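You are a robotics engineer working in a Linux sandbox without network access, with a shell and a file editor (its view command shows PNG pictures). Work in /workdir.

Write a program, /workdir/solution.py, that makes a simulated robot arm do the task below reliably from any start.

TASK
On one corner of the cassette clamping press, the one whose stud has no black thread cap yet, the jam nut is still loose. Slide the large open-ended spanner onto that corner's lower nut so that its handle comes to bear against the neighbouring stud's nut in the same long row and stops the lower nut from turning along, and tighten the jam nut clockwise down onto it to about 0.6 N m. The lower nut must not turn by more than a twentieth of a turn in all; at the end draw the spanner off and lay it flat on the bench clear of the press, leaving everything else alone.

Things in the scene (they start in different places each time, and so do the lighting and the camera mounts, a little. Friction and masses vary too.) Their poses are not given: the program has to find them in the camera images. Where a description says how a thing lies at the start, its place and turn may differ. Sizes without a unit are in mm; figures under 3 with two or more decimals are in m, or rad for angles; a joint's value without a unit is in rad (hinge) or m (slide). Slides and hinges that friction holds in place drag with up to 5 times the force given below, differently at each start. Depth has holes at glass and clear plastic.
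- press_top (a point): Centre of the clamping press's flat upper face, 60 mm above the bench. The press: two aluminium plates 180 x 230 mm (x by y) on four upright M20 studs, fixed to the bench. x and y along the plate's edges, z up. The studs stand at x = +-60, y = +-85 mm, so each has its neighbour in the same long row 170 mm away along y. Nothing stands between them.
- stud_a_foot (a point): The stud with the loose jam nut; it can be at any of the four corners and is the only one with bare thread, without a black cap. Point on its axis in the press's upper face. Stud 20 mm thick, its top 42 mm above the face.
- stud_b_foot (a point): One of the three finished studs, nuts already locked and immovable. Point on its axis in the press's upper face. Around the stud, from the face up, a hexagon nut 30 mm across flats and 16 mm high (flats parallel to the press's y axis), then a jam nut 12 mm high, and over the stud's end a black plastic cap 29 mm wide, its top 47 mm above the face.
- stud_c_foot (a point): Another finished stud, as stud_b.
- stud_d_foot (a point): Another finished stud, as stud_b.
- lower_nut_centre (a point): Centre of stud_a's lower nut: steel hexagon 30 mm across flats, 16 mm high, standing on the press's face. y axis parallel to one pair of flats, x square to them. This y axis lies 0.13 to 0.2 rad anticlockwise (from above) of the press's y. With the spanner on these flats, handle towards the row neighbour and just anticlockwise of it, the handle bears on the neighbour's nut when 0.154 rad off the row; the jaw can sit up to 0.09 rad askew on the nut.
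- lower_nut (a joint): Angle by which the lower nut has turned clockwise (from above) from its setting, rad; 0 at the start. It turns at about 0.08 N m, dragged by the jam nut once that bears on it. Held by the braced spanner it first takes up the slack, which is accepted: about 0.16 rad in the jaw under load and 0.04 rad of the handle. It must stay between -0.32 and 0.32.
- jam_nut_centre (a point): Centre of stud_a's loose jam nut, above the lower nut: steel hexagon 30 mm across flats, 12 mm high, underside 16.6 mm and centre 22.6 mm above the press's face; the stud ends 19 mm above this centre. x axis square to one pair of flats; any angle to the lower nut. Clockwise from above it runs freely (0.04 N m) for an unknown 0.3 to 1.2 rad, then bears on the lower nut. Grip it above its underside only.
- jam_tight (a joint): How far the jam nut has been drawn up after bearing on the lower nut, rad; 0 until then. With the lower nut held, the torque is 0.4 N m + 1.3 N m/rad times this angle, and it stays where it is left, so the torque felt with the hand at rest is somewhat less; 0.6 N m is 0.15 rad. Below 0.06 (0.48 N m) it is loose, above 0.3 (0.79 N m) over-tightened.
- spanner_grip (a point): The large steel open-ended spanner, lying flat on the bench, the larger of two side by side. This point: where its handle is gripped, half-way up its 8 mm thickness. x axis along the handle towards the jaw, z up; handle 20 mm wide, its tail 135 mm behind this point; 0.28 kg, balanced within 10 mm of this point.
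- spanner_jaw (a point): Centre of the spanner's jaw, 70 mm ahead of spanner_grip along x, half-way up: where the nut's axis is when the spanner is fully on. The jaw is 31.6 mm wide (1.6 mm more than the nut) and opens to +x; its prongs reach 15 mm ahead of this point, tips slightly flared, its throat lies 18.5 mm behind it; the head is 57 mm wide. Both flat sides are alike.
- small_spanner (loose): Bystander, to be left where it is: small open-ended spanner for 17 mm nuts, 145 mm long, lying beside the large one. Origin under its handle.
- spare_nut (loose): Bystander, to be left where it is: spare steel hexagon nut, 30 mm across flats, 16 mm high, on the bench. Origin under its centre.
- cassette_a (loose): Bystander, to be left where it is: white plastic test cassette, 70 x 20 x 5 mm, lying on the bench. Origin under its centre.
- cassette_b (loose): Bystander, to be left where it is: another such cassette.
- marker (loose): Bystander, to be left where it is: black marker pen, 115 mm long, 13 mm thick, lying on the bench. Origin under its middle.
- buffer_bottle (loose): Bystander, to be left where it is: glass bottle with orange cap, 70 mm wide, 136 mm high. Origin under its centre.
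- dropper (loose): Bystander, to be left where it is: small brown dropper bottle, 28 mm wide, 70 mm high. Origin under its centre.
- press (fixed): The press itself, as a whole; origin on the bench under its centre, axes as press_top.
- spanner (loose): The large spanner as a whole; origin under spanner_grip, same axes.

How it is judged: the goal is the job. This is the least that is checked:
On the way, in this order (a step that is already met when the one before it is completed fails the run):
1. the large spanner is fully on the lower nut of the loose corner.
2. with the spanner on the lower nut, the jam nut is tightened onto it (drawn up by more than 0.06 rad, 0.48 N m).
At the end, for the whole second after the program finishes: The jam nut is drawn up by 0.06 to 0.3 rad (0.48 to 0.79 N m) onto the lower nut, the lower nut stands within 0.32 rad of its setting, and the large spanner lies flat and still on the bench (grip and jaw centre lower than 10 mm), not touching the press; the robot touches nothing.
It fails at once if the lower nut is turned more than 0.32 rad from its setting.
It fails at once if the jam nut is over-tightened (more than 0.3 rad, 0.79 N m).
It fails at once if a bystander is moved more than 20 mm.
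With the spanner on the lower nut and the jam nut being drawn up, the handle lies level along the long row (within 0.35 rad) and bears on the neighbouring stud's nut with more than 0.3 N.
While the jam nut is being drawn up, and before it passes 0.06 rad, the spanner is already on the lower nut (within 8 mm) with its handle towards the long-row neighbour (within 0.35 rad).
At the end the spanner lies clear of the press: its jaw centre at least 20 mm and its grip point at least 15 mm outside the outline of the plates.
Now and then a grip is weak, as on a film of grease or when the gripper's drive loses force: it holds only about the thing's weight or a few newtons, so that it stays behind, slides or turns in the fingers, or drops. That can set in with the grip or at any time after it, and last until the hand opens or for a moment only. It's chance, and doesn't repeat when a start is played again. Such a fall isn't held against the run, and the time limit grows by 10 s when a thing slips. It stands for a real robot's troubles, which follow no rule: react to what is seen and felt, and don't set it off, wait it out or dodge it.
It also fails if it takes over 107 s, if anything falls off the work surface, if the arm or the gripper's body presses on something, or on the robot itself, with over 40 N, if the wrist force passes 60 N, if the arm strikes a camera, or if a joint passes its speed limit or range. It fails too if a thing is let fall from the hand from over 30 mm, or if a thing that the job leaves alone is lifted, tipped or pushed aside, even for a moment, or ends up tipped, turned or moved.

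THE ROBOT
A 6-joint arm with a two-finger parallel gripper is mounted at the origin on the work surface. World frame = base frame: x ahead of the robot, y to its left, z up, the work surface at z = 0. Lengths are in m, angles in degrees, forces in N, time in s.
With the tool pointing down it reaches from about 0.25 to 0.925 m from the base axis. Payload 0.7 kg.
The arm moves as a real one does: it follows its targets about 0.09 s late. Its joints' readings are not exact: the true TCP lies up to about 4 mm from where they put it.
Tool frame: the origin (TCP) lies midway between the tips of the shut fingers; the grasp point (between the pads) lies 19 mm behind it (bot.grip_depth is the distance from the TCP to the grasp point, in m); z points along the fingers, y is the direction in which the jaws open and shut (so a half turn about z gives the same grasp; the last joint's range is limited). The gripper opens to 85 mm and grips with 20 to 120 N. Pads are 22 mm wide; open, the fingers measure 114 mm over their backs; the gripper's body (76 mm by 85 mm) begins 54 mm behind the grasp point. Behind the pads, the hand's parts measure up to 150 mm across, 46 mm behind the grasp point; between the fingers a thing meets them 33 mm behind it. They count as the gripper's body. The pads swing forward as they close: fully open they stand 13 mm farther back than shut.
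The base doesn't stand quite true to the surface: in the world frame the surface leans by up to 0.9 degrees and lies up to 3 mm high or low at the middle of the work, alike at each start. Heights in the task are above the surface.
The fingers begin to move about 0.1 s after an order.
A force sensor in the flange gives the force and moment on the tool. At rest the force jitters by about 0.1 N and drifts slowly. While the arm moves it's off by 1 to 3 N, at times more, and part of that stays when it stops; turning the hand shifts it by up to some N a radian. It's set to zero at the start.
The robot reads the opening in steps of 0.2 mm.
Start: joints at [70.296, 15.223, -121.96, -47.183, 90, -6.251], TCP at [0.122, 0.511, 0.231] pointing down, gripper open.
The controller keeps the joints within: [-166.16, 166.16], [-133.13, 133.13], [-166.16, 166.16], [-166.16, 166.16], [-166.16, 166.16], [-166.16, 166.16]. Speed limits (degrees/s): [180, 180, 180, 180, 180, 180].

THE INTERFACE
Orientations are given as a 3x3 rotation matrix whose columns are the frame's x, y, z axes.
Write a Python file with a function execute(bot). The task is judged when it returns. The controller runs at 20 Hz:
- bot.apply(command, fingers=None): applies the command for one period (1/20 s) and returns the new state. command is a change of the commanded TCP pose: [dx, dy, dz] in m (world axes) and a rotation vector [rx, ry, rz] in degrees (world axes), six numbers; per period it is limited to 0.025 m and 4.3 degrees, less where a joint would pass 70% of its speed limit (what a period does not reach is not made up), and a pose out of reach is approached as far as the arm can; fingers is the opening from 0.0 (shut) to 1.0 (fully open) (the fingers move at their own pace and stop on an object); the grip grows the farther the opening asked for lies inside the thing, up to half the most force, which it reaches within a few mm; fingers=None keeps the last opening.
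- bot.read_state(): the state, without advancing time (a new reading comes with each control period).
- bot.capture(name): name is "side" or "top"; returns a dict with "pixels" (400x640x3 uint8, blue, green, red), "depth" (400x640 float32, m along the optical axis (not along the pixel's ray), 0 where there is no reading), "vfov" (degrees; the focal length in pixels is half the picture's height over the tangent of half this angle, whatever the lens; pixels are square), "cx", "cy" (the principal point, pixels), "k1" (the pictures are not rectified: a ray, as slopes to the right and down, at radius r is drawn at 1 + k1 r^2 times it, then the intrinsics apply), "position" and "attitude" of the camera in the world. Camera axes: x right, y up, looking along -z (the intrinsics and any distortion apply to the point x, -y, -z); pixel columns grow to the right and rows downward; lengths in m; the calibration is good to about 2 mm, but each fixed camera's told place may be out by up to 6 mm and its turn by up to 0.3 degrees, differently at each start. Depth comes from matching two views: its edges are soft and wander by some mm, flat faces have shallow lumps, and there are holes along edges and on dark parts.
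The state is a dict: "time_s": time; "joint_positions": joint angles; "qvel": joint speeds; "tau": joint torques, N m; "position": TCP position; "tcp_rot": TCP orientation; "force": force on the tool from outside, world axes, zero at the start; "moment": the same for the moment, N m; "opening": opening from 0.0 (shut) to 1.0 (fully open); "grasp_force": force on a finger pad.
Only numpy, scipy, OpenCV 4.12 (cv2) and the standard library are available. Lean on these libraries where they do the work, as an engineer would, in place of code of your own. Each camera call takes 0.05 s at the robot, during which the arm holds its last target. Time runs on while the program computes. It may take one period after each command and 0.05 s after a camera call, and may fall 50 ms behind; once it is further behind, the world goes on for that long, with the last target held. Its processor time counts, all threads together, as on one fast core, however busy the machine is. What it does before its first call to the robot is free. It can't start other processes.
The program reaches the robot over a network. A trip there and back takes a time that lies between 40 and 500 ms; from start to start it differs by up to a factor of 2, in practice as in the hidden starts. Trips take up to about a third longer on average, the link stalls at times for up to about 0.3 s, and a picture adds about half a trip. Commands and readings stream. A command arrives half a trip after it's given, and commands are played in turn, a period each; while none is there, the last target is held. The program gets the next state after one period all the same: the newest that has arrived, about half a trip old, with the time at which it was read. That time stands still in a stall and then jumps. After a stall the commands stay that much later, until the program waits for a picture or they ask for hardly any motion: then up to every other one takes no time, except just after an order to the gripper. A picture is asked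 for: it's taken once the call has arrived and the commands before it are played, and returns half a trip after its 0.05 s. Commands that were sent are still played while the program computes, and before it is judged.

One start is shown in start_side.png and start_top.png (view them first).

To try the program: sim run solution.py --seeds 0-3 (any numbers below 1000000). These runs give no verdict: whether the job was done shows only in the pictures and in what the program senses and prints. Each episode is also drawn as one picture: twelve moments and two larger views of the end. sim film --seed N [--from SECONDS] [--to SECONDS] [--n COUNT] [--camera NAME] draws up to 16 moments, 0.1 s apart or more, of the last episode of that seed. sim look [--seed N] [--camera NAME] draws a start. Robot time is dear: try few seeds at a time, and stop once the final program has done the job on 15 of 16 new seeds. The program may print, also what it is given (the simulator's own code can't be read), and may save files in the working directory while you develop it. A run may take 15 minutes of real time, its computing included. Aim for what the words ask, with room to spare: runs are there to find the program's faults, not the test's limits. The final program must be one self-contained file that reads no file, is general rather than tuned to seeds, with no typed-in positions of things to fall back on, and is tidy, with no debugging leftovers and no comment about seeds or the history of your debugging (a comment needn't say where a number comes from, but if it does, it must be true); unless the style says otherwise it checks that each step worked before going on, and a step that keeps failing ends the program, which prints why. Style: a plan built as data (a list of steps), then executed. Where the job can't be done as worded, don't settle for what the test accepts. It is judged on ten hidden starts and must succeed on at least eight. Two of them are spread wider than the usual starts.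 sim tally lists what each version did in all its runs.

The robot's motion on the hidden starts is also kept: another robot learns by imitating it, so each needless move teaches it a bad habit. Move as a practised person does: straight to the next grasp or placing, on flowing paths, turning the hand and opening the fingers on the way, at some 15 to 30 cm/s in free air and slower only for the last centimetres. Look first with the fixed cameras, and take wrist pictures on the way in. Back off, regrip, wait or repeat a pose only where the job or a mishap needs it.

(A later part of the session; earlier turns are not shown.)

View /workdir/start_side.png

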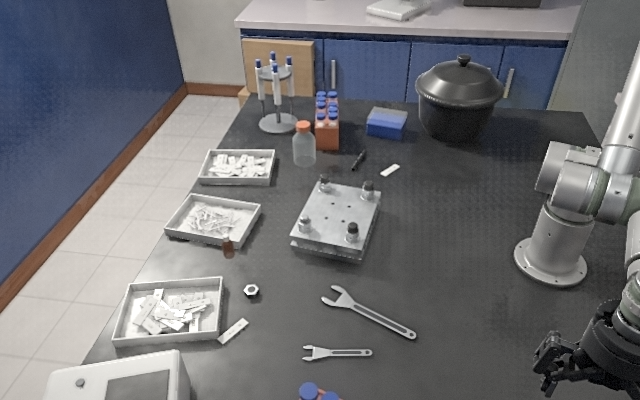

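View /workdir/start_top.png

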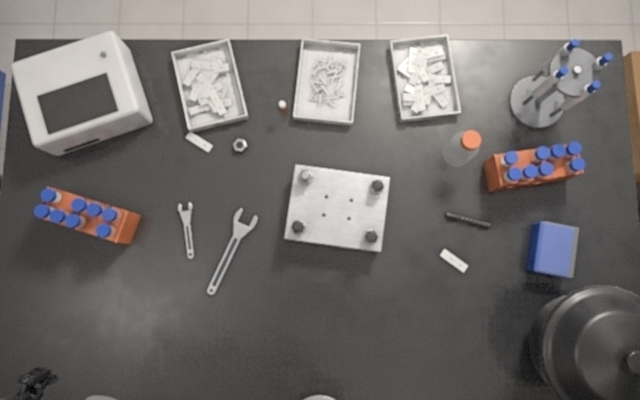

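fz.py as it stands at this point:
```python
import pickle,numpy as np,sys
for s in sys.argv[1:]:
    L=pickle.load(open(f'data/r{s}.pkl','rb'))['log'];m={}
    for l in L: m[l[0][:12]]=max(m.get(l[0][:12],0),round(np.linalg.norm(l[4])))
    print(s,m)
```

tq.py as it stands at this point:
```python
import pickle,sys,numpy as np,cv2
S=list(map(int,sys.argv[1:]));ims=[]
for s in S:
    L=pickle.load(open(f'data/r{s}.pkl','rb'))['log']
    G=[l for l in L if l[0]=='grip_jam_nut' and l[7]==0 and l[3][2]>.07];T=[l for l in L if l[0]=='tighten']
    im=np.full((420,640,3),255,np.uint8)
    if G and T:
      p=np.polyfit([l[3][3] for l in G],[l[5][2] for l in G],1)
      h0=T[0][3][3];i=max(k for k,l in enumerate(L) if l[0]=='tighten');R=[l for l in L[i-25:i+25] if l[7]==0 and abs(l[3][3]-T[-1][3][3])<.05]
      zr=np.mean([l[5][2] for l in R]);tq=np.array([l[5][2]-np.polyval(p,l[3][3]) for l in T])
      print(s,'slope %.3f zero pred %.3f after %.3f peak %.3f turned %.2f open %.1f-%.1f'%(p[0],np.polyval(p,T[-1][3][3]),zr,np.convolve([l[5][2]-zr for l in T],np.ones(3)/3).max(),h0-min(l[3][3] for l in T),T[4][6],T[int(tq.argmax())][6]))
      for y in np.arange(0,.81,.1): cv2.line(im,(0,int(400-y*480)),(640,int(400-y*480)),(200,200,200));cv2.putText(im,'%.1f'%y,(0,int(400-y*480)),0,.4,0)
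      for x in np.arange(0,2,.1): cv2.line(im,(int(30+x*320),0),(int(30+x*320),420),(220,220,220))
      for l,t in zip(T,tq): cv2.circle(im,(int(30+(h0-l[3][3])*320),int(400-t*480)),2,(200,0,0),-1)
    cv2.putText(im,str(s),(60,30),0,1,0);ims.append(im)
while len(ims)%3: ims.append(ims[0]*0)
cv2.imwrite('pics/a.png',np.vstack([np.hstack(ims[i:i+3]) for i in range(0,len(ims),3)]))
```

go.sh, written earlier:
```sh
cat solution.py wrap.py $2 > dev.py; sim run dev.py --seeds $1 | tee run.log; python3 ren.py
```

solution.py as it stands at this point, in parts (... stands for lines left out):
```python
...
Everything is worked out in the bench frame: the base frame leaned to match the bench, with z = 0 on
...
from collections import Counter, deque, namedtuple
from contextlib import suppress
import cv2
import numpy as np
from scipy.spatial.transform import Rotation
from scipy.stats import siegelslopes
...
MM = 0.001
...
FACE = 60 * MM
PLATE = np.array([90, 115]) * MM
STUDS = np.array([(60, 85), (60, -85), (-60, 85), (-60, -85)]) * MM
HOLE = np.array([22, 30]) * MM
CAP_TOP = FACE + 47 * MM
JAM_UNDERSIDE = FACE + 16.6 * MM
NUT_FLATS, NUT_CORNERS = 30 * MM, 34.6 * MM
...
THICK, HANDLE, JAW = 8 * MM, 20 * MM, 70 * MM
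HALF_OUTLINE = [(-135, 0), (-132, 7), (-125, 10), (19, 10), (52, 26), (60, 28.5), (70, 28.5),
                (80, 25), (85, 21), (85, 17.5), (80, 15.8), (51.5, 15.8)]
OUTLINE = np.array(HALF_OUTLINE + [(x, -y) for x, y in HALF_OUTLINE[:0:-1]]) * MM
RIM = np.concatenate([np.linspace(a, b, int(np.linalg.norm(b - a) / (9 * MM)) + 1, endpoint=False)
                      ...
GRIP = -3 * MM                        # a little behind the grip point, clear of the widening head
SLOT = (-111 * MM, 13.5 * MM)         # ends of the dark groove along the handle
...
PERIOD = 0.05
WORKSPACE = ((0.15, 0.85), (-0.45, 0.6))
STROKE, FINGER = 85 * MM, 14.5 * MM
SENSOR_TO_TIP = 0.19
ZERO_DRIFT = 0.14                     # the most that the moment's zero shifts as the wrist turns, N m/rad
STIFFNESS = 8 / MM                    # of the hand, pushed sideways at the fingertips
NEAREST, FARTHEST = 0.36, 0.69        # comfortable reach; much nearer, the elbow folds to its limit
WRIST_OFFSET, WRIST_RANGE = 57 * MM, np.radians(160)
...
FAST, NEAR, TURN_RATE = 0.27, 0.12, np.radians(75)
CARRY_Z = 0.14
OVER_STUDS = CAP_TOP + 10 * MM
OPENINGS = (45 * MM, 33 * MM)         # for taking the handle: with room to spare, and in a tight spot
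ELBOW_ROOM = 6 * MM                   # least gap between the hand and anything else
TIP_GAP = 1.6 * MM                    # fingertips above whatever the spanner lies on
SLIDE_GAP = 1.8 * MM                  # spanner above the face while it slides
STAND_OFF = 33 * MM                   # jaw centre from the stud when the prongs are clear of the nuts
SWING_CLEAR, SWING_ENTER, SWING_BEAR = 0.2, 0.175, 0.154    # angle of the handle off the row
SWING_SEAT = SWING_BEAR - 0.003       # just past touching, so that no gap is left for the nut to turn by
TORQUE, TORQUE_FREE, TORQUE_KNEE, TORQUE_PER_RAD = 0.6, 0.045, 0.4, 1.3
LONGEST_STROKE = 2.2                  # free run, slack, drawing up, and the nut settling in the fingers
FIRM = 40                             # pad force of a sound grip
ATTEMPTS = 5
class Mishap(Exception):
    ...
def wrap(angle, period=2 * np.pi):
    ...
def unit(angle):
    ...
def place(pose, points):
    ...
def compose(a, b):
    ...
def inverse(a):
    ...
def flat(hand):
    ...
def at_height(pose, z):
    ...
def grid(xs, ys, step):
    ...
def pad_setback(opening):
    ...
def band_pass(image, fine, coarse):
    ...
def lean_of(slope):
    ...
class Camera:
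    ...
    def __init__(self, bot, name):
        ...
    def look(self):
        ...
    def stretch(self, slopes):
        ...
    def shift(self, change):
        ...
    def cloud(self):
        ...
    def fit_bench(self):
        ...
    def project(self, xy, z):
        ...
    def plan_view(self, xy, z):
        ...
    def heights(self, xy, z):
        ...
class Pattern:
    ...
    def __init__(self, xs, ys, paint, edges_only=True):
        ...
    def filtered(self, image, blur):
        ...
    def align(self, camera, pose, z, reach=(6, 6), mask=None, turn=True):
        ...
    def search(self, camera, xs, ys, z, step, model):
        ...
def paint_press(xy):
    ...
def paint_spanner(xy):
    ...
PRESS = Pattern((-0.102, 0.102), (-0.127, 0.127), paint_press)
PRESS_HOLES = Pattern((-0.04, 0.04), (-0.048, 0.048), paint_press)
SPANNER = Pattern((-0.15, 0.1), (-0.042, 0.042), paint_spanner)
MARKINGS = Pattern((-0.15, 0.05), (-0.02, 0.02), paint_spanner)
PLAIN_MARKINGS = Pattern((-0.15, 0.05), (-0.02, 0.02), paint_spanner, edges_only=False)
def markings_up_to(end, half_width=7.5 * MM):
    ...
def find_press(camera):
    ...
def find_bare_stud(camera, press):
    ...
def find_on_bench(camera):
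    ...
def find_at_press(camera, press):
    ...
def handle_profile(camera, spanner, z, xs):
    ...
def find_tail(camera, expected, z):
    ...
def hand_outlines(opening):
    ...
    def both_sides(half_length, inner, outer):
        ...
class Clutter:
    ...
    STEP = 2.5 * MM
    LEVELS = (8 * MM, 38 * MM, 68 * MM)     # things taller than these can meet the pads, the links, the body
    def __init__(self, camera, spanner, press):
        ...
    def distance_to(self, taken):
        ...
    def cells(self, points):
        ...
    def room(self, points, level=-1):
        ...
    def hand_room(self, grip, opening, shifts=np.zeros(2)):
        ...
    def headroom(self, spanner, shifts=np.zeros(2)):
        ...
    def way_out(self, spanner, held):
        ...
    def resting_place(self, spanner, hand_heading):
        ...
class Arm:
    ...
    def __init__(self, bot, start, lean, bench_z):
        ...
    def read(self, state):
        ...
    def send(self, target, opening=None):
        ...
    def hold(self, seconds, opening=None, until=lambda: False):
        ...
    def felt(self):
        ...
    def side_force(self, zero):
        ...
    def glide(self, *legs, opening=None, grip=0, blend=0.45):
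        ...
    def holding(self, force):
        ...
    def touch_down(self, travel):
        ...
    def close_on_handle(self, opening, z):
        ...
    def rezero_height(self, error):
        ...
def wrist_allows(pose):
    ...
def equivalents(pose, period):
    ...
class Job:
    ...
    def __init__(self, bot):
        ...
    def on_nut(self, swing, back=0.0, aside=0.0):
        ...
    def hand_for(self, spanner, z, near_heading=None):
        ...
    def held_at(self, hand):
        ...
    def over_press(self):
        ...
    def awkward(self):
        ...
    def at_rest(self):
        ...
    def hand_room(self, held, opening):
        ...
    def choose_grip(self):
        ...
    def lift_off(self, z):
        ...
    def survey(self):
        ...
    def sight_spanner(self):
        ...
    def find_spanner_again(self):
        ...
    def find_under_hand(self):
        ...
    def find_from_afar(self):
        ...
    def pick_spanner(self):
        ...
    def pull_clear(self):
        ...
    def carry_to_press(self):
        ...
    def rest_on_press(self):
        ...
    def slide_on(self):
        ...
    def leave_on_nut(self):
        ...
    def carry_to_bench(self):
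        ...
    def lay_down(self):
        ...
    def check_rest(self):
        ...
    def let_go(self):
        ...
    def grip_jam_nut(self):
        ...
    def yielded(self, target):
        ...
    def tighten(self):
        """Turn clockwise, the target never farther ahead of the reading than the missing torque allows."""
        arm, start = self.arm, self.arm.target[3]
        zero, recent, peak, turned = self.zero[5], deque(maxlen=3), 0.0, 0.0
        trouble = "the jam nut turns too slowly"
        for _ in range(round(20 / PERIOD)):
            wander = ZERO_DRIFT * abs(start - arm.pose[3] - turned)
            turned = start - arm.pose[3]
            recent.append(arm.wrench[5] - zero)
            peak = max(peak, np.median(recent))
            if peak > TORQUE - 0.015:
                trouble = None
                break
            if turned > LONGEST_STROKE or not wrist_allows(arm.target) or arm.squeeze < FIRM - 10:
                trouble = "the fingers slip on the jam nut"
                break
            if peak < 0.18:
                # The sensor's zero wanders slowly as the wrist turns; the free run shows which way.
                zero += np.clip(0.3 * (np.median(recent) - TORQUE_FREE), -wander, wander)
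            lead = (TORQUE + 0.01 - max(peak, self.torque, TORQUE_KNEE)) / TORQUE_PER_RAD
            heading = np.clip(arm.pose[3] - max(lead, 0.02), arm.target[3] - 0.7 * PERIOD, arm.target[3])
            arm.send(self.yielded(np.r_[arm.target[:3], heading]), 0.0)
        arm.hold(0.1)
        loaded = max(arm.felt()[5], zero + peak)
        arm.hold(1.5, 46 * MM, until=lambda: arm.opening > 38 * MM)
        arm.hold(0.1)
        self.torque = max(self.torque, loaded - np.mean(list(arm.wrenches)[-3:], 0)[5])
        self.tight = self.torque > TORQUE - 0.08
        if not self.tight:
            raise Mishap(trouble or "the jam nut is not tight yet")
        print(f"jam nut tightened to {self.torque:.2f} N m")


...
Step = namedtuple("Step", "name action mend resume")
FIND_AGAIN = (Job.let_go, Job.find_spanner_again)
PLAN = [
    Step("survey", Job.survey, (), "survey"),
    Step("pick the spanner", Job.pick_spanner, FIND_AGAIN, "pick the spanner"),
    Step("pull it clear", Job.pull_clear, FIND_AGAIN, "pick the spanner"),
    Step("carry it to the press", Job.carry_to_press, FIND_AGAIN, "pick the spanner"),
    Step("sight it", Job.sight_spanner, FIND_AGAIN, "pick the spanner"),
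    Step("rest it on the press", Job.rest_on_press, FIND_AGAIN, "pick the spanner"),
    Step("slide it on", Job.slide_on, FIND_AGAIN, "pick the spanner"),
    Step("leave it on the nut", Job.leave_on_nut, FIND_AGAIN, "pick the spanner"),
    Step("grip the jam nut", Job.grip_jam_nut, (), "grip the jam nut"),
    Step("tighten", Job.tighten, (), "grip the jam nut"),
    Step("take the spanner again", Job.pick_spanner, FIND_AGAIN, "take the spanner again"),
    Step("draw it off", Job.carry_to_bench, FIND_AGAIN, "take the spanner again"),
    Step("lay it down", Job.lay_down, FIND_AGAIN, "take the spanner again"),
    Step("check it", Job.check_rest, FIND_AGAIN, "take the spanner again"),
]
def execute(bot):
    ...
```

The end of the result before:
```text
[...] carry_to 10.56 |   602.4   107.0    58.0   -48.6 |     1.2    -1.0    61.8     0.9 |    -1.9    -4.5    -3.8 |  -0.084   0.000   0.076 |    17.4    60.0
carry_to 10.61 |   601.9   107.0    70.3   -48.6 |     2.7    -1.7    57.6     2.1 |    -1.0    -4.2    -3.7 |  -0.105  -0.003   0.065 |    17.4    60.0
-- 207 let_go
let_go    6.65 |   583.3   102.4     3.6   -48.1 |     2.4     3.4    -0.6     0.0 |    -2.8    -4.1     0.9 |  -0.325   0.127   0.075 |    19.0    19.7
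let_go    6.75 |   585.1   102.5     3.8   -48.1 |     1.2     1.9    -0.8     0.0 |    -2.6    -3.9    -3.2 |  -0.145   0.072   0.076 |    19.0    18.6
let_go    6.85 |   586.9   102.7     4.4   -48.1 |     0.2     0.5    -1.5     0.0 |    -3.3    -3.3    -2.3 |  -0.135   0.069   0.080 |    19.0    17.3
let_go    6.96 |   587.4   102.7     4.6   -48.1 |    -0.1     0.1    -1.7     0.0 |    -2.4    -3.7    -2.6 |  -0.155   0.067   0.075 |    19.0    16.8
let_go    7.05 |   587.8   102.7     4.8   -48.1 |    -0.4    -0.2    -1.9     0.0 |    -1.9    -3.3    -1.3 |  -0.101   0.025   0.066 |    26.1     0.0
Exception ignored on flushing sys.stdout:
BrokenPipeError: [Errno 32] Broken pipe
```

```bash
cd /workdir && sed -i "s|^ZERO_DRIFT = 0.14 .*|ZERO_DRIFT = 0.14                     # fastest shift of the moment's zero that is followed, N m per rad|" solution.py && awk 'length>112{print FNR": "length": "$0}' solution.py; cat inj.py faults.txt; sed -n 322,425p solution.py
```

```text
333: 113:         side = np.stack(np.meshgrid(np.linspace(-half_length, half_length, 7), np.linspace(inner, outer, 5)), -1)

# fault injection: (step, periods into it or ('y', offset from the press centre), periods, finger width)
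FAULTS=eval(open('faults.txt').read())
def inject(p,tag,c,f):
    k=int(abs(p.pics[0][2]['position'][0])*1e6);st=p.__dict__.setdefault('inj',{})
    for i,(t,after,dur,width) in enumerate(FAULTS.get(k,[])):
        n=st.setdefault(('n',i),0)
        if isinstance(after,tuple):
            go=tag==t and p.job.arm.target[1]-p.job.press[1]<after[1];after=0
        else: go=tag==t
        if go or n>after: st[('n',i)]=n=n+1
        if n==after+1: print('<INJECT>',end=' ')
        if after<n<=after+dur and (f is None or f==0): return c,width/85
        if n==after+dur+1 and tag==t and width<24: return c,0.0
    return c,f
{352083:[('carry_to_press',('y',.17),8,26)],
 359794:[('carry_to_press',('y',.15),8,26)],
 342015:[('carry_to_press',('y',.12),8,26)],
 353374:[('carry_to_press',1,12,19.7),('carry_to_bench',3,12,19.7)],
 366391:[('carry_to_press',('y',.19),8,26),('slide_on',20,10,19.7)],
 343027:[('carry_to_press',('y',.135),8,26)]}
    pose, _ = MARKINGS.align(camera, pose, z, (2, 2), markings_up_to(end), turn=False)
    turned, _ = PLAIN_MARKINGS.align(camera, pose, z, (1, 1), markings_up_to(end, 5.5 * MM))
    # So short a piece tells the heading only about as well as the hand does: meet it part of the way.
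    turn = np.clip(turned[2] - pose[2], -0.03, 0.03) * np.interp(end, [-0.095, -0.06], [0, 0.55])
    middle = np.r_[(end - 0.13) / 2, 0, 0]
    return compose(compose(pose, middle + [0, 0, turn]), -middle)


def hand_outlines(opening):
    """Points on what the hand takes up, seen from above: at its pads, at its links, and higher up."""
    def both_sides(half_length, inner, outer):
        side = np.stack(np.meshgrid(np.linspace(-half_length, half_length, 7), np.linspace(inner, outer, 5)), -1)
        return np.r_[side, -side].reshape(-1, 2)
    return (both_sides(11 * MM, opening / 2, opening / 2 + FINGER),
            both_sides(14 * MM, opening / 2, opening / 2 + 36 * MM),
            np.r_[both_sides(16 * MM, 43 * MM, 67 * MM), both_sides(38 * MM, 0, 43 * MM)])


class Clutter:
    """Plans of the bench that tell how far any point is from the things on it, the spanner aside."""
    STEP = 2.5 * MM
    LEVELS = (8 * MM, 38 * MM, 68 * MM)     # things taller than these can meet the pads, the links, the body

    def __init__(self, camera, spanner, press):
        self.xy = grid(*WORKSPACE, self.STEP)
        cloud = camera.cloud()
        heights = cv2.medianBlur(np.float32(cloud[..., 2]), 3)
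        taken = np.zeros((len(self.LEVELS) + 1, *self.xy.shape[:2]), np.uint8)
        for plan, level in zip(taken, self.LEVELS):
            cols, rows = self.cells(cloud[heights > level, :2]).T
            plan[rows, cols] = 1
        # Flat things show by their shade alone. What is dark close to a tall thing is most likely its
        # shadow: that counts only on the last plan, of everything that is seen.
        view = np.uint8(camera.plan_view(self.xy, 3 * MM).clip(1, 255))
        ratio = cv2.blur(view, (2, 2)) / cv2.medianBlur(view, 41)
        taken[0] |= (ratio > 1.25) | ((ratio < 0.72) & (self.distance_to(taken[1]) > 70 * MM))
        taken[-1] = ratio < 0.72
        own = cv2.fillPoly(np.zeros_like(view), [self.cells(place(spanner, OUTLINE))], 1)
        taken[:, cv2.dilate(own, np.ones((7, 7))) > 0] = 0
        in_press = abs(place(inverse(press), self.xy))
        taken[:2] |= (in_press < PLATE).all(-1)
        taken[2] |= np.linalg.norm(in_press - STUDS[0], axis=-1) < NUT_CORNERS / 2
        taken[0, [0, -1]] = taken[0, :, [0, -1]] = 1
        taken[-1] |= taken[0]
        self.distances = [self.distance_to(plan) - self.distance_to(1 - plan) for plan in taken]

    def distance_to(self, taken):
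        return cv2.distanceTransform(1 - taken, cv2.DIST_L2, 5) * self.STEP

    def cells(self, points):
        last = np.array(self.xy.shape[1::-1]) - 1
        return np.int32(np.round((points - self.xy[0, 0]) / self.STEP).clip(0, last))

    def room(self, points, level=-1):
        cells = self.cells(points)
        return self.distances[level][cells[..., 1], cells[..., 0]]

    def hand_room(self, grip, opening, shifts=np.zeros(2)):
        """Room round the hand with its tips on the bench at a flat pose, moved by each of the shifts."""
        return np.min([self.room(shifts[..., None, :] + place(grip, outline), level).min(-1)
                       for level, outline in enumerate(hand_outlines(opening))], 0)

    def headroom(self, spanner, shifts=np.zeros(2)):
        """Whether the spanner can rise freely: it is not under, or close beside, a tall thing."""
        return self.room(shifts[..., None, :] + place(spanner, RIM), 1).min(-1) > 2 * ELBOW_ROOM

    def way_out(self, spanner, held):
        """The shortest free pull along the bench, by a hand at x = held on the handle, after which the
        hand can move up to the balance point and the spanner can rise; None if there is none."""
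        lengths = np.arange(0, 0.16, 5 * MM)
        shifts = unit(np.radians(np.arange(0, 360, 10))).T[:, None] * lengths[:, None]
        grips = [compose(spanner, np.r_[x, 0, 0]) for x in np.linspace(held, GRIP, 6)]
        room = np.dstack([self.room(shifts[..., None, :] + place(spanner, RIM), 0),
                          self.hand_room(grips[0], HANDLE, shifts)])
        no_worse = (room >= np.minimum(room[0, 0] - self.STEP, ELBOW_ROOM)).all(-1)
        good = np.logical_and.accumulate(no_worse, 1) & self.headroom(spanner, shifts)
        if held != GRIP:
            good &= np.min([self.hand_room(grip, OPENINGS[0], shifts) for grip in grips], 0) > 2 * ELBOW_ROOM
        return min(shifts[good], key=np.linalg.norm, default=None)

    def resting_place(self, spanner, hand_heading):
        """The free place for the held spanner that is quickest to get to from a pose."""
        spots = self.xy[::4, ::4].reshape(-1, 2)
        reach = np.linalg.norm(spots, axis=1)
        spots = spots[(reach > NEAREST) & (reach < FARTHEST)]
        body = np.r_[RIM[::2], [(0, 0.04), (0, -0.04)]]
        options = []
        for turn in np.radians([0, -20, 20, -45, 45]):
            pose = np.r_[0, 0, spanner[2] + turn]
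            room = self.room(spots[:, None] + place(pose, body)).min(1)
            cost = np.linalg.norm(spots - spanner[:2], axis=1) + 0.1 * abs(turn) + 20 * (0.05 - room).clip(0)
            cost += ~wrist_allows((*spots.T, hand_heading + turn))
            options.append((cost.min(), *spots[cost.argmin()], pose[2]))
        return np.array(min(options)[1:])


# ---------------------------------------------------------------- moving and feeling

class Arm:
    """Streams hand poses in the bench frame and keeps the latest readings in the same frame."""

    def __init__(self, bot, start, lean, bench_z):
        self.bot, self.lean, self.bench_z = bot, lean, bench_z
        self.target = np.zeros(4)
```

```bash
cd /workdir && python3 - <<'E'
s=open('solution.py').read()
a="        side = np.stack(np.meshgrid(np.linspace(-half_length, half_length, 7), np.linspace(inner, outer, 5)), -1)\n"
assert a in s
s=s.replace(a,"        side = np.dstack(np.meshgrid(np.linspace(-1, 1, 7) * half_length, np.linspace(inner, outer, 5)))\n")
s=s.replace("    def room(self, points, level=-1):\n",'    def room(self, points, level=-1):\n        """Distance of each point from the nearest thing on one of the plans; negative inside it."""\n')
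open('solution.py','w').write(s)
E
bash go.sh 0-5 inj.py; python3 fz.py 0 1 2 3 4 5; sim tally | tail -4
```

```text
seed 0: ran (51.33 s, 0.76 s of it while the program computed)
   {'wrist_N': 27.42, 'joint_speed': 0.44}
    [0.9 pick_spanner] dz -0.3 [5.8 carry_to_press] carry it to the press: the spanner slips in the fingers
    [6.5 let_go] [7.0 find_spanner_again] [9.8 pick_spanner] dz -0.1 [14.8 carry_to_press] <INJECT> carry it to the press: the spanner slips in the fingers
    [17.1 let_go] [17.9 find_spanner_again] [21.7 pick_spanner] dz 0.8 [27.2 carry_to_press] tail [-2.07  3.26  0.35] [29.7 rest_on_press] dz 1.1 [31.3 slide_on] [34.1 leave_on_nut] tail [ 0.08 -0.49 -0.26] [34.8 grip_jam_nut] [39.1 tighten] jam nut tightened to 0.64 N m
    [42.3 pick_spanner] [44.7 carry_to_bench] [47.8 lay_down] done
    key 359794
seed 1: ran (47.93 s, 0.84 s of it while the program computed)
   {'wrist_N': 28.93, 'joint_speed': 0.55}
    [0.7 pick_spanner] dz -0.8 [5.3 carry_to_press] <INJECT> carry it to the press: the spanner slips in the fingers
    [7.6 let_go] [8.3 find_spanner_again] [12.1 pick_spanner] dz 1.0 [16.7 carry_to_press] carry it to the press: the spanner has to be taken afresh from the bench
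    [17.4 let_go] [22.3 pick_spanner] dz 0.4 [26.3 carry_to_press] tail [-0.94  0.69  0.04] [28.8 rest_on_press] dz 0.5 [30.4 slide_on] [32.8 leave_on_nut] tail [ 0.55 -1.8   0.26] [33.4 grip_jam_nut] [37.2 tighten] jam nut tightened to 0.64 N m
    [39.3 pick_spanner] [42.0 carry_to_bench] [44.9 lay_down] done
    key 342015
seed 2: ran (38.17 s, 0.3 s of it while the program computed)
   {'wrist_N': 28.69, 'joint_speed': 0.55}
    [0.8 pick_spanner] dz -1.8 [6.1 carry_to_press] <INJECT> carry it to the press: the spanner slips in the fingers
    [6.5 let_go] [10.4 pick_spanner] dz -0.0 [12.7 carry_to_press] tail [ 8.7  10.17 -0.  ] [15.4 rest_on_press] dz 1.9 [16.7 slide_on] [19.2 leave_on_nut] tail [0.06 0.16 0.17] [20.0 grip_jam_nut] [23.7 tighten] jam nut tightened to 0.61 N m
    [25.7 pick_spanner] [28.4 carry_to_bench] <INJECT> draw it off: the spanner slips in the fingers
    [29.1 let_go] tail [ 0.41 -0.56  0.37] [29.8 pick_spanner] dz -1.2 [32.3 carry_to_bench] [34.8 lay_down] done
    key 353374
seed 3: ran (47.48 s, 0.54 s of it while the program computed)
   {'wrist_N': 21.05, 'joint_speed': 0.52}
    [0.8 pick_spanner] dz -4.2 [6.5 carry_to_press] <INJECT> carry it to the press: the spanner slips in the fingers
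    [8.3 let_go] [9.0 find_spanner_again] [12.6 pick_spanner] dz -0.1 [18.0 carry_to_press] tail [3.37 0.7  0.13] [20.2 rest_on_press] dz -0.4 [21.9 slide_on] <INJECT> slide it on: the jaw does not go onto the nut
    [23.1 let_go] tail [0.44 1.33 0.07] [23.7 pick_spanner] dz -1.1 [26.0 carry_to_press] tail [-0.53  0.07  0.02] [27.9 rest_on_press] dz 0.7 [29.5 slide_on] [31.8 leave_on_nut] tail [-0.06 -0.16 -0.01] [32.5 grip_jam_nut] [36.1 tighten] jam nut tightened to 0.61 N m
    [39.0 pick_spanner] [41.4 carry_to_bench] [44.5 lay_down] done
    key 366391
seed 4: ran (38.89 s, 0.57 s of it while the program computed)
   {'wrist_N': 19.62, 'joint_speed': 0.43}
    [0.8 pick_spanner] dz 0.4 [6.1 carry_to_press] <INJECT> carry it to the press: the spanner slips in the fingers
    [7.7 let_go] [8.2 find_spanner_again] [11.7 pick_spanner] dz -0.0 [16.7 carry_to_press] tail [-0.67  0.49 -0.33] [19.2 rest_on_press] dz 1.6 [20.5 slide_on] [22.7 leave_on_nut] tail [ 0.43 -1.69 -0.05] [23.4 grip_jam_nut] [27.2 tighten] jam nut tightened to 0.62 N m
    [30.5 pick_spanner] [32.8 carry_to_bench] [35.6 lay_down] done
    key 343027
seed 5: ran (40.18 s, 0.55 s of it while the program computed)
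   {'wrist_N': 30.96, 'joint_speed': 0.44}
    [0.8 pick_spanner] dz -1.0 [5.9 carry_to_press] <INJECT> carry it to the press: the spanner slips in the fingers
    [7.7 let_go] [8.3 find_spanner_again] [11.8 pick_spanner] dz 0.2 [17.2 carry_to_press] tail [ 2.77 -0.96 -0.01] [19.4 rest_on_press] dz -1.3 [21.4 slide_on] [23.9 leave_on_nut] tail [ 0.64 -1.14  0.29] [24.6 grip_jam_nut] [28.6 tighten] jam nut tightened to 0.67 N m
    [31.8 pick_spanner] [34.1 carry_to_bench] [37.0 lay_down] done
    key 352083
6 run
0 {'pick_spanner': 34, 'carry_to_pre': 15, 'let_go': 15, 'find_spanner': 15, 'rest_on_pres': 6, 'slide_on': 8, 'leave_on_nut': 6, 'grip_jam_nut': 22, 'tighten': 21, 'carry_to_ben': 24, 'lay_down': 18}
1 {'pick_spanner': 33, 'carry_to_pre': 10, 'let_go': 13, 'find_spanner': 4, 'rest_on_pres': 6, 'slide_on': 8, 'leave_on_nut': 4, 'grip_jam_nut': 15, 'tighten': 18, 'carry_to_ben': 19, 'lay_down': 14}
2 {'pick_spanner': 31, 'carry_to_pre': 6, 'let_go': 10, 'rest_on_pres': 4, 'slide_on': 7, 'leave_on_nut': 8, 'grip_jam_nut': 13, 'tighten': 18, 'carry_to_ben': 13, 'lay_down': 15}
3 {'pick_spanner': 24, 'carry_to_pre': 6, 'let_go': 4, 'find_spanner': 4, 'rest_on_pres': 4, 'slide_on': 7, 'leave_on_nut': 4, 'grip_jam_nut': 8, 'tighten': 12, 'carry_to_ben': 21, 'lay_down': 5}
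4 {'pick_spanner': 19, 'carry_to_pre': 7, 'let_go': 4, 'find_spanner': 5, 'rest_on_pres': 5, 'slide_on': 4, 'leave_on_nut': 6, 'grip_jam_nut': 15, 'tighten': 15, 'carry_to_ben': 23, 'lay_down': 15}
5 {'pick_spanner': 30, 'carry_to_pre': 8, 'let_go': 7, 'find_spanner': 7, 'rest_on_pres': 5, 'slide_on': 11, 'leave_on_nut': 9, 'grip_jam_nut': 16, 'tighten': 14, 'carry_to_ben': 17, 'lay_down': 9}
version 13, dev.py: 7 runs, on seeds 203,207,216,244,247,258,271; peak wrist force 34 N, highest fall 6 mm, largest shift of a thing to be left alone 0 mm
version 14, dev.py: 2 runs, on seeds 101,207; peak wrist force 21 N, highest fall 1 mm, largest shift of a thing to be left alone 0 mm
version 15, dev.py: 6 runs, on seeds 0-5; peak wrist force 31 N, highest fall 45 mm, largest shift of a thing to be left alone 7 mm
The program as it stands hasn't run.
```

```bash
cd /workdir && sim run solution.py --seeds 300-307 | grep -v "printed:" | sed 's/peaks.*limit)://'
```

```text
seed 300: ran (28.31 s, 0.3 s of it while the program computed)
   {'wrist_N': 26.17, 'joint_speed': 0.49}
    jam nut tightened to 0.61 N m
    done
seed 301: ran (27.74 s, 0.27 s of it while the program computed)
   {'wrist_N': 20.66, 'joint_speed': 0.48}
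    jam nut tightened to 0.58 N m
    done
seed 302: ran (30.09 s, 0.25 s of it while the program computed)
   {'wrist_N': 23.08, 'joint_speed': 0.46}
    jam nut tightened to 0.59 N m
    done
seed 303: ran (28.41 s, 0.28 s of it while the program computed)
   {'wrist_N': 22.04, 'joint_speed': 0.51}
    jam nut tightened to 0.53 N m
    done
seed 304: ran (29.15 s, 0.27 s of it while the program computed)
   {'wrist_N': 25.91, 'joint_speed': 0.48}
    jam nut tightened to 0.60 N m
    done
seed 305: ran (30.77 s, 0.29 s of it while the program computed)
   {'wrist_N': 19.73, 'joint_speed': 0.45}
    jam nut tightened to 0.62 N m
    done
seed 306: ran (28.0 s, 0.27 s of it while the program computed)
   {'wrist_N': 22.47, 'joint_speed': 0.53}
    jam nut tightened to 0.64 N m
    done
seed 307: ran (29.97 s, 0.24 s of it while the program computed)
   {'wrist_N': 15.43, 'joint_speed': 0.44}
    jam nut tightened to 0.57 N m
    done
seed 300 drawn, picture: /workdir/pics/film_113_300.png
seed 301 drawn, picture: /workdir/pics/film_113_301.png
seed 302 drawn, picture: /workdir/pics/film_113_302.png
seed 303 drawn, picture: /workdir/pics/film_113_303.png
seed 304 drawn, picture: /workdir/pics/film_113_304.png
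seed 305 drawn, picture: /workdir/pics/film_113_305.png
seed 306 drawn, picture: /workdir/pics/film_113_306.png
seed 307 drawn, picture: /workdir/pics/film_113_307.png
8 run
```

```bash
cd /workdir && bash go.sh 303 | tail -4; cat > zz.py <<'E'
import pickle,glob,numpy as np
from collections import deque
rows=[]
for f in sorted(glob.glob('data/r*.pkl')):
    D=pickle.load(open(f,'rb'));L=D['log'];idx=[k for k,l in enumerate(L) if l[0]=='tighten']
    if not idx or idx[-1]-idx[0]+1!=len(idx) or 'zero' not in D['job']: continue
    T=[L[k] for k in idx];z0=D['job']['zero'][5];start=T[0][2][3]
    after=np.mean([l[5][2] for l in T[-3:]])
    if T[-3][7]>0: continue
    zero=z0;rec=deque(maxlen=3);peak=0;turned=0;free=[];tf=0
    for l in T:
        w=.14*abs(start-l[3][3]-turned);turned=start-l[3][3];rec.append(l[5][2]-zero);peak=max(peak,np.median(rec))
        if peak>.585 or l[7]<30: break
        if peak<.18:
            zero+=np.clip(.3*(np.median(rec)-.045),-w,w);tf=turned;free.append((turned,l[5][2]))
    fr=np.array(free)
    from scipy.stats import siegelslopes,theilslopes
    sl=siegelslopes(fr[:,1],fr[:,0])[0]
    rows.append((int(f[6:-4]),tf,turned-tf,zero-z0,sl,after-zero))
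R=np.array(sorted(rows));np.set_printoptions(precision=3,suppress=True,linewidth=150);print(R)
e=R[:,5];print('base',e.mean(),e.std(),e.min(),e.max())
for name,x in (('track',R[:,3]/(R[:,1]+.1)*R[:,2]),('fit',R[:,4]*R[:,2])):
    p=np.polyfit(x,e,1);r=e-np.polyval(p,x);print(name,p,r.std(),r.min(),r.max())
E
python3 zz.py; python3 tq.py 303
```

```text
    [0.7 pick_spanner] dz 0.1 [5.7 carry_to_press] tail [-12.39  -1.02  -0.42] [8.5 rest_on_press] dz 0.8 [10.1 slide_on] [12.4 leave_on_nut] tail [-0.11 -1.22  0.17] [13.0 grip_jam_nut] [17.0 tighten] jam nut tightened to 0.55 N m
    [19.9 pick_spanner] [22.2 carry_to_bench] [25.5 lay_down] done
    key 370070
1 run
[[  0.      0.84    0.343  -0.052  -0.104  -0.023]
 [  1.      0.36    0.368  -0.029   0.015  -0.027]
 [  2.      0.374   0.316   0.051   0.037  -0.037]
 [  3.      0.945   0.354   0.014   0.016  -0.015]
 [  4.      1.123   0.36   -0.041  -0.056  -0.015]
 [  5.      0.879   0.403  -0.1    -0.149  -0.049]
 [  6.      0.456   0.334   0.044   0.169   0.068]
 [  7.      1.065   0.323  -0.049  -0.035   0.001]
 [  8.      0.864   0.305   0.015   0.039   0.032]
 [  9.      1.026   0.368   0.037   0.021  -0.03 ]
 [ 10.      0.463   0.417   0.011  -0.107  -0.07 ]
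 [ 11.      0.821   0.376  -0.004  -0.065  -0.009]
 [ 12.      0.315   0.359   0.001  -0.035   0.008]
 [ 13.      0.988   0.333  -0.108  -0.095  -0.034]
 [ 14.      0.715   0.336  -0.002   0.033   0.013]
 [ 15.      0.561   0.344   0.     -0.102  -0.054]
 [ 16.      0.991   0.242  -0.003   0.001   0.004]
 [ 17.      1.156   0.357  -0.006   0.061  -0.011]
 [ 18.      1.204   0.242  -0.06   -0.112  -0.027]
 [ 19.      0.459   0.312  -0.003  -0.072   0.004]
 [ 20.      0.844   0.242   0.051   0.119   0.021]
 [101.      0.388   0.33    0.007   0.205   0.073]
 [203.      0.677   0.24    0.02    0.105   0.012]
 [207.      0.793   0.332   0.018   0.017  -0.012]
 [216.      1.174   0.205   0.062   0.079   0.009]
 [244.      0.4     0.315  -0.004   0.077   0.009]
 [247.      0.531   0.379   0.001   0.063   0.009]
 [258.      0.442   0.339  -0.01    0.039   0.014]
 [271.      0.394   0.299  -0.025   0.057  -0.011]
 [303.      1.019   0.292   0.115   0.168   0.089]]
base -0.0018806503378017156 0.03493364918839415 -0.06956748613100175 0.08934644264923777
track [ 1.    -0.001] 0.03101411212100192 -0.07676135180801766 0.06984292410651502
fit [ 0.961 -0.004] 0.020517768873707393 -0.044208815207496595 0.0465634489633909
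303 slope -0.017 zero pred 0.048 after 0.229 peak 0.542 turned 1.36 open 28.0-28.0
```

```bash
cd /workdir && python3 - <<'E'
s=open('zz.py').read()
s=s.replace("sl=siegelslopes(fr[:,1],fr[:,0])[0]","sl,ic=siegelslopes(fr[:,1],fr[:,0]);g=fr[fr[:,0]>.03];s2,i2=siegelslopes(g[:,1],g[:,0]);s3,i3=theilslopes(g[:,1],g[:,0],method='joint')[:2]")
s=s.replace("sl,after-zero))","sl,after-zero,after-(ic+sl*turned-.045),after-(i2+s2*turned-.045),after-(i3+s3*turned-.045),after-zero-s2*(turned-tf)))")
s=s.replace(";print(R)","")+"\nfor k in (6,7,8,9): print(k,R[:,k].mean(),R[:,k].std(),R[:,k].min(),R[:,k].max())\n"
open('zz.py','w').write(s)
E
python3 zz.py
```

```text
base -0.0018806503378017156 0.03493364918839415 -0.06956748613100175 0.08934644264923777
track [ 1.    -0.001] 0.03101411212100192 -0.07676135180801766 0.06984292410651502
fit [ 0.961 -0.004] 0.020517768873707393 -0.044208815207496595 0.0465634489633909
6 -0.006351799242948555 0.027851457614416694 -0.060324298076865235 0.045519402878886756
7 -0.0029358492597038903 0.02792745427683163 -0.05946364421600781 0.0384880395567502
8 -0.008071869599922435 0.029248348918216587 -0.06534078966270179 0.03928545559683502
9 -0.0029169173740222587 0.022448141428309924 -0.04624142851488207 0.04180040269682847
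```

```bash
cd /workdir && python3 - <<'E'
s=open('solution.py').read()
def R(a,b):
    global s
    assert s.count(a)==1,a
    s=s.replace(a,b)
R('''        trouble = "the jam nut turns too slowly"
''','''        free_run, drift, trouble = [], None, "the jam nut turns too slowly"
''')
R('''            wander = ZERO_DRIFT * abs(start - arm.pose[3] - turned)
            turned = start - arm.pose[3]
''','''            step = start - arm.pose[3] - turned
            turned += step
''')
R('''            if peak < 0.18:
                # The sensor's zero wanders slowly as the wrist turns; the free run shows which way.
                zero += np.clip(0.3 * (np.median(recent) - TORQUE_FREE), -wander, wander)
''','''            # The sensor's zero wanders as the wrist turns: follow it in the free run, and keep its trend after.
            if peak < 0.18:
                wander = ZERO_DRIFT * abs(step)
                zero += np.clip(0.3 * (np.median(recent) - TORQUE_FREE), -wander, wander)
                free_run.append((arm.wrench[5], turned))
            else:
                if drift is None:
                    drift = siegelslopes(*np.transpose(free_run))[0] if turned > 0.25 else 0.0
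                zero += np.clip(drift, -ZERO_DRIFT, ZERO_DRIFT) * step
''')
R("self.torque > TORQUE - 0.08","self.torque > TORQUE - 0.06")
R("if turned > 0.25 else 0.0","if free_run and free_run[-1][1] > 0.2 else 0.0")
R('''                    drift = siegelslopes(*np.transpose(free_run))[0] if free_run and free_run[-1][1] > 0.2 else 0.0
''','''                    long_enough = free_run and free_run[-1][1] > 0.2
                    drift = siegelslopes(*np.transpose(free_run))[0] if long_enough else 0.0
''')
open('solution.py','w').write(s)
E
awk 'length>112{print FNR": "length": "$0}' solution.py; sed -n '/def tighten/,/^# ----/p' solution.py; sim run solution.py --seeds 400-407 | grep -v "printed:" | sed 's/peaks.*limit)://'
```

```text
    def tighten(self):
        """Turn clockwise, the target never farther ahead of the reading than the missing torque allows."""
        arm, start = self.arm, self.arm.target[3]
        zero, recent, peak, turned = self.zero[5], deque(maxlen=3), 0.0, 0.0
        free_run, drift, trouble = [], None, "the jam nut turns too slowly"
        for _ in range(round(20 / PERIOD)):
            step = start - arm.pose[3] - turned
            turned += step
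            recent.append(arm.wrench[5] - zero)
            peak = max(peak, np.median(recent))
            if peak > TORQUE - 0.015:
                trouble = None
                break
            if turned > LONGEST_STROKE or not wrist_allows(arm.target) or arm.squeeze < FIRM - 10:
                trouble = "the fingers slip on the jam nut"
                break
            # The sensor's zero wanders as the wrist turns: follow it in the free run, and keep its trend after.
            if peak < 0.18:
                wander = ZERO_DRIFT * abs(step)
                zero += np.clip(0.3 * (np.median(recent) - TORQUE_FREE), -wander, wander)
                free_run.append((arm.wrench[5], turned))
            else:
                if drift is None:
                    long_enough = free_run and free_run[-1][1] > 0.2
                    drift = siegelslopes(*np.transpose(free_run))[0] if long_enough else 0.0
                zero += np.clip(drift, -ZERO_DRIFT, ZERO_DRIFT) * step
            lead = (TORQUE + 0.01 - max(peak, self.torque, TORQUE_KNEE)) / TORQUE_PER_RAD
            heading = np.clip(arm.pose[3] - max(lead, 0.02), arm.target[3] - 0.7 * PERIOD, arm.target[3])
            arm.send(self.yielded(np.r_[arm.target[:3], heading]), 0.0)
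        arm.hold(0.1)
        loaded = max(arm.felt()[5], zero + peak)
        arm.hold(1.5, 46 * MM, until=lambda: arm.opening > 38 * MM)
        arm.hold(0.1)
        self.torque = max(self.torque, loaded - np.mean(list(arm.wrenches)[-3:], 0)[5])
        self.tight = self.torque > TORQUE - 0.06
        if not self.tight:
            raise Mishap(trouble or "the jam nut is not tight yet")
        print(f"jam nut tightened to {self.torque:.2f} N m")


# ---------------------------------------------------------------- the plan
seed 400: ran (31.83 s, 0.28 s of it while the program computed)
   {'wrist_N': 26.41, 'joint_speed': 0.43}
    jam nut tightened to 0.59 N m
    done
seed 401: ran (30.09 s, 0.27 s of it while the program computed)
   {'wrist_N': 20.3, 'joint_speed': 0.57}
    jam nut tightened to 0.60 N m
    done
seed 402: ran (30.43 s, 0.26 s of it while the program computed)
   {'wrist_N': 21.23, 'joint_speed': 0.49}
    jam nut tightened to 0.65 N m
    done
seed 403: ran (31.67 s, 0.29 s of it while the program computed)
   {'wrist_N': 18.19, 'joint_speed': 0.54}
    jam nut tightened to 0.60 N m
    done
seed 404: ran (36.66 s, 0.43 s of it while the program computed)
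   {'wrist_N': 31.92, 'joint_speed': 0.49}
    carry it to the press: the spanner slips in the fingers
    jam nut tightened to 0.61 N m
    done
seed 405: ran (30.71 s, 0.28 s of it while the program computed)
   {'wrist_N': 22.56, 'joint_speed': 0.5}
    jam nut tightened to 0.63 N m
    done
seed 406: ran (29.53 s, 0.28 s of it while the program computed)
   {'wrist_N': 22.49, 'joint_speed': 0.47}
    jam nut tightened to 0.65 N m
    done
seed 407: ran (34.91 s, 0.26 s of it while the program computed)
   {'wrist_N': 18.71, 'joint_speed': 0.4}
    jam nut tightened to 0.66 N m
    done
seed 400 drawn, picture: /workdir/pics/film_122_400.png
seed 401 drawn, picture: /workdir/pics/film_122_401.png
seed 402 drawn, picture: /workdir/pics/film_122_402.png
seed 403 drawn, picture: /workdir/pics/film_122_403.png
seed 404 drawn, picture: /workdir/pics/film_122_404.png
seed 405 drawn, picture: /workdir/pics/film_122_405.png
seed 406 drawn, picture: /workdir/pics/film_122_406.png
seed 407 drawn, picture: /workdir/pics/film_122_407.png
8 run
```

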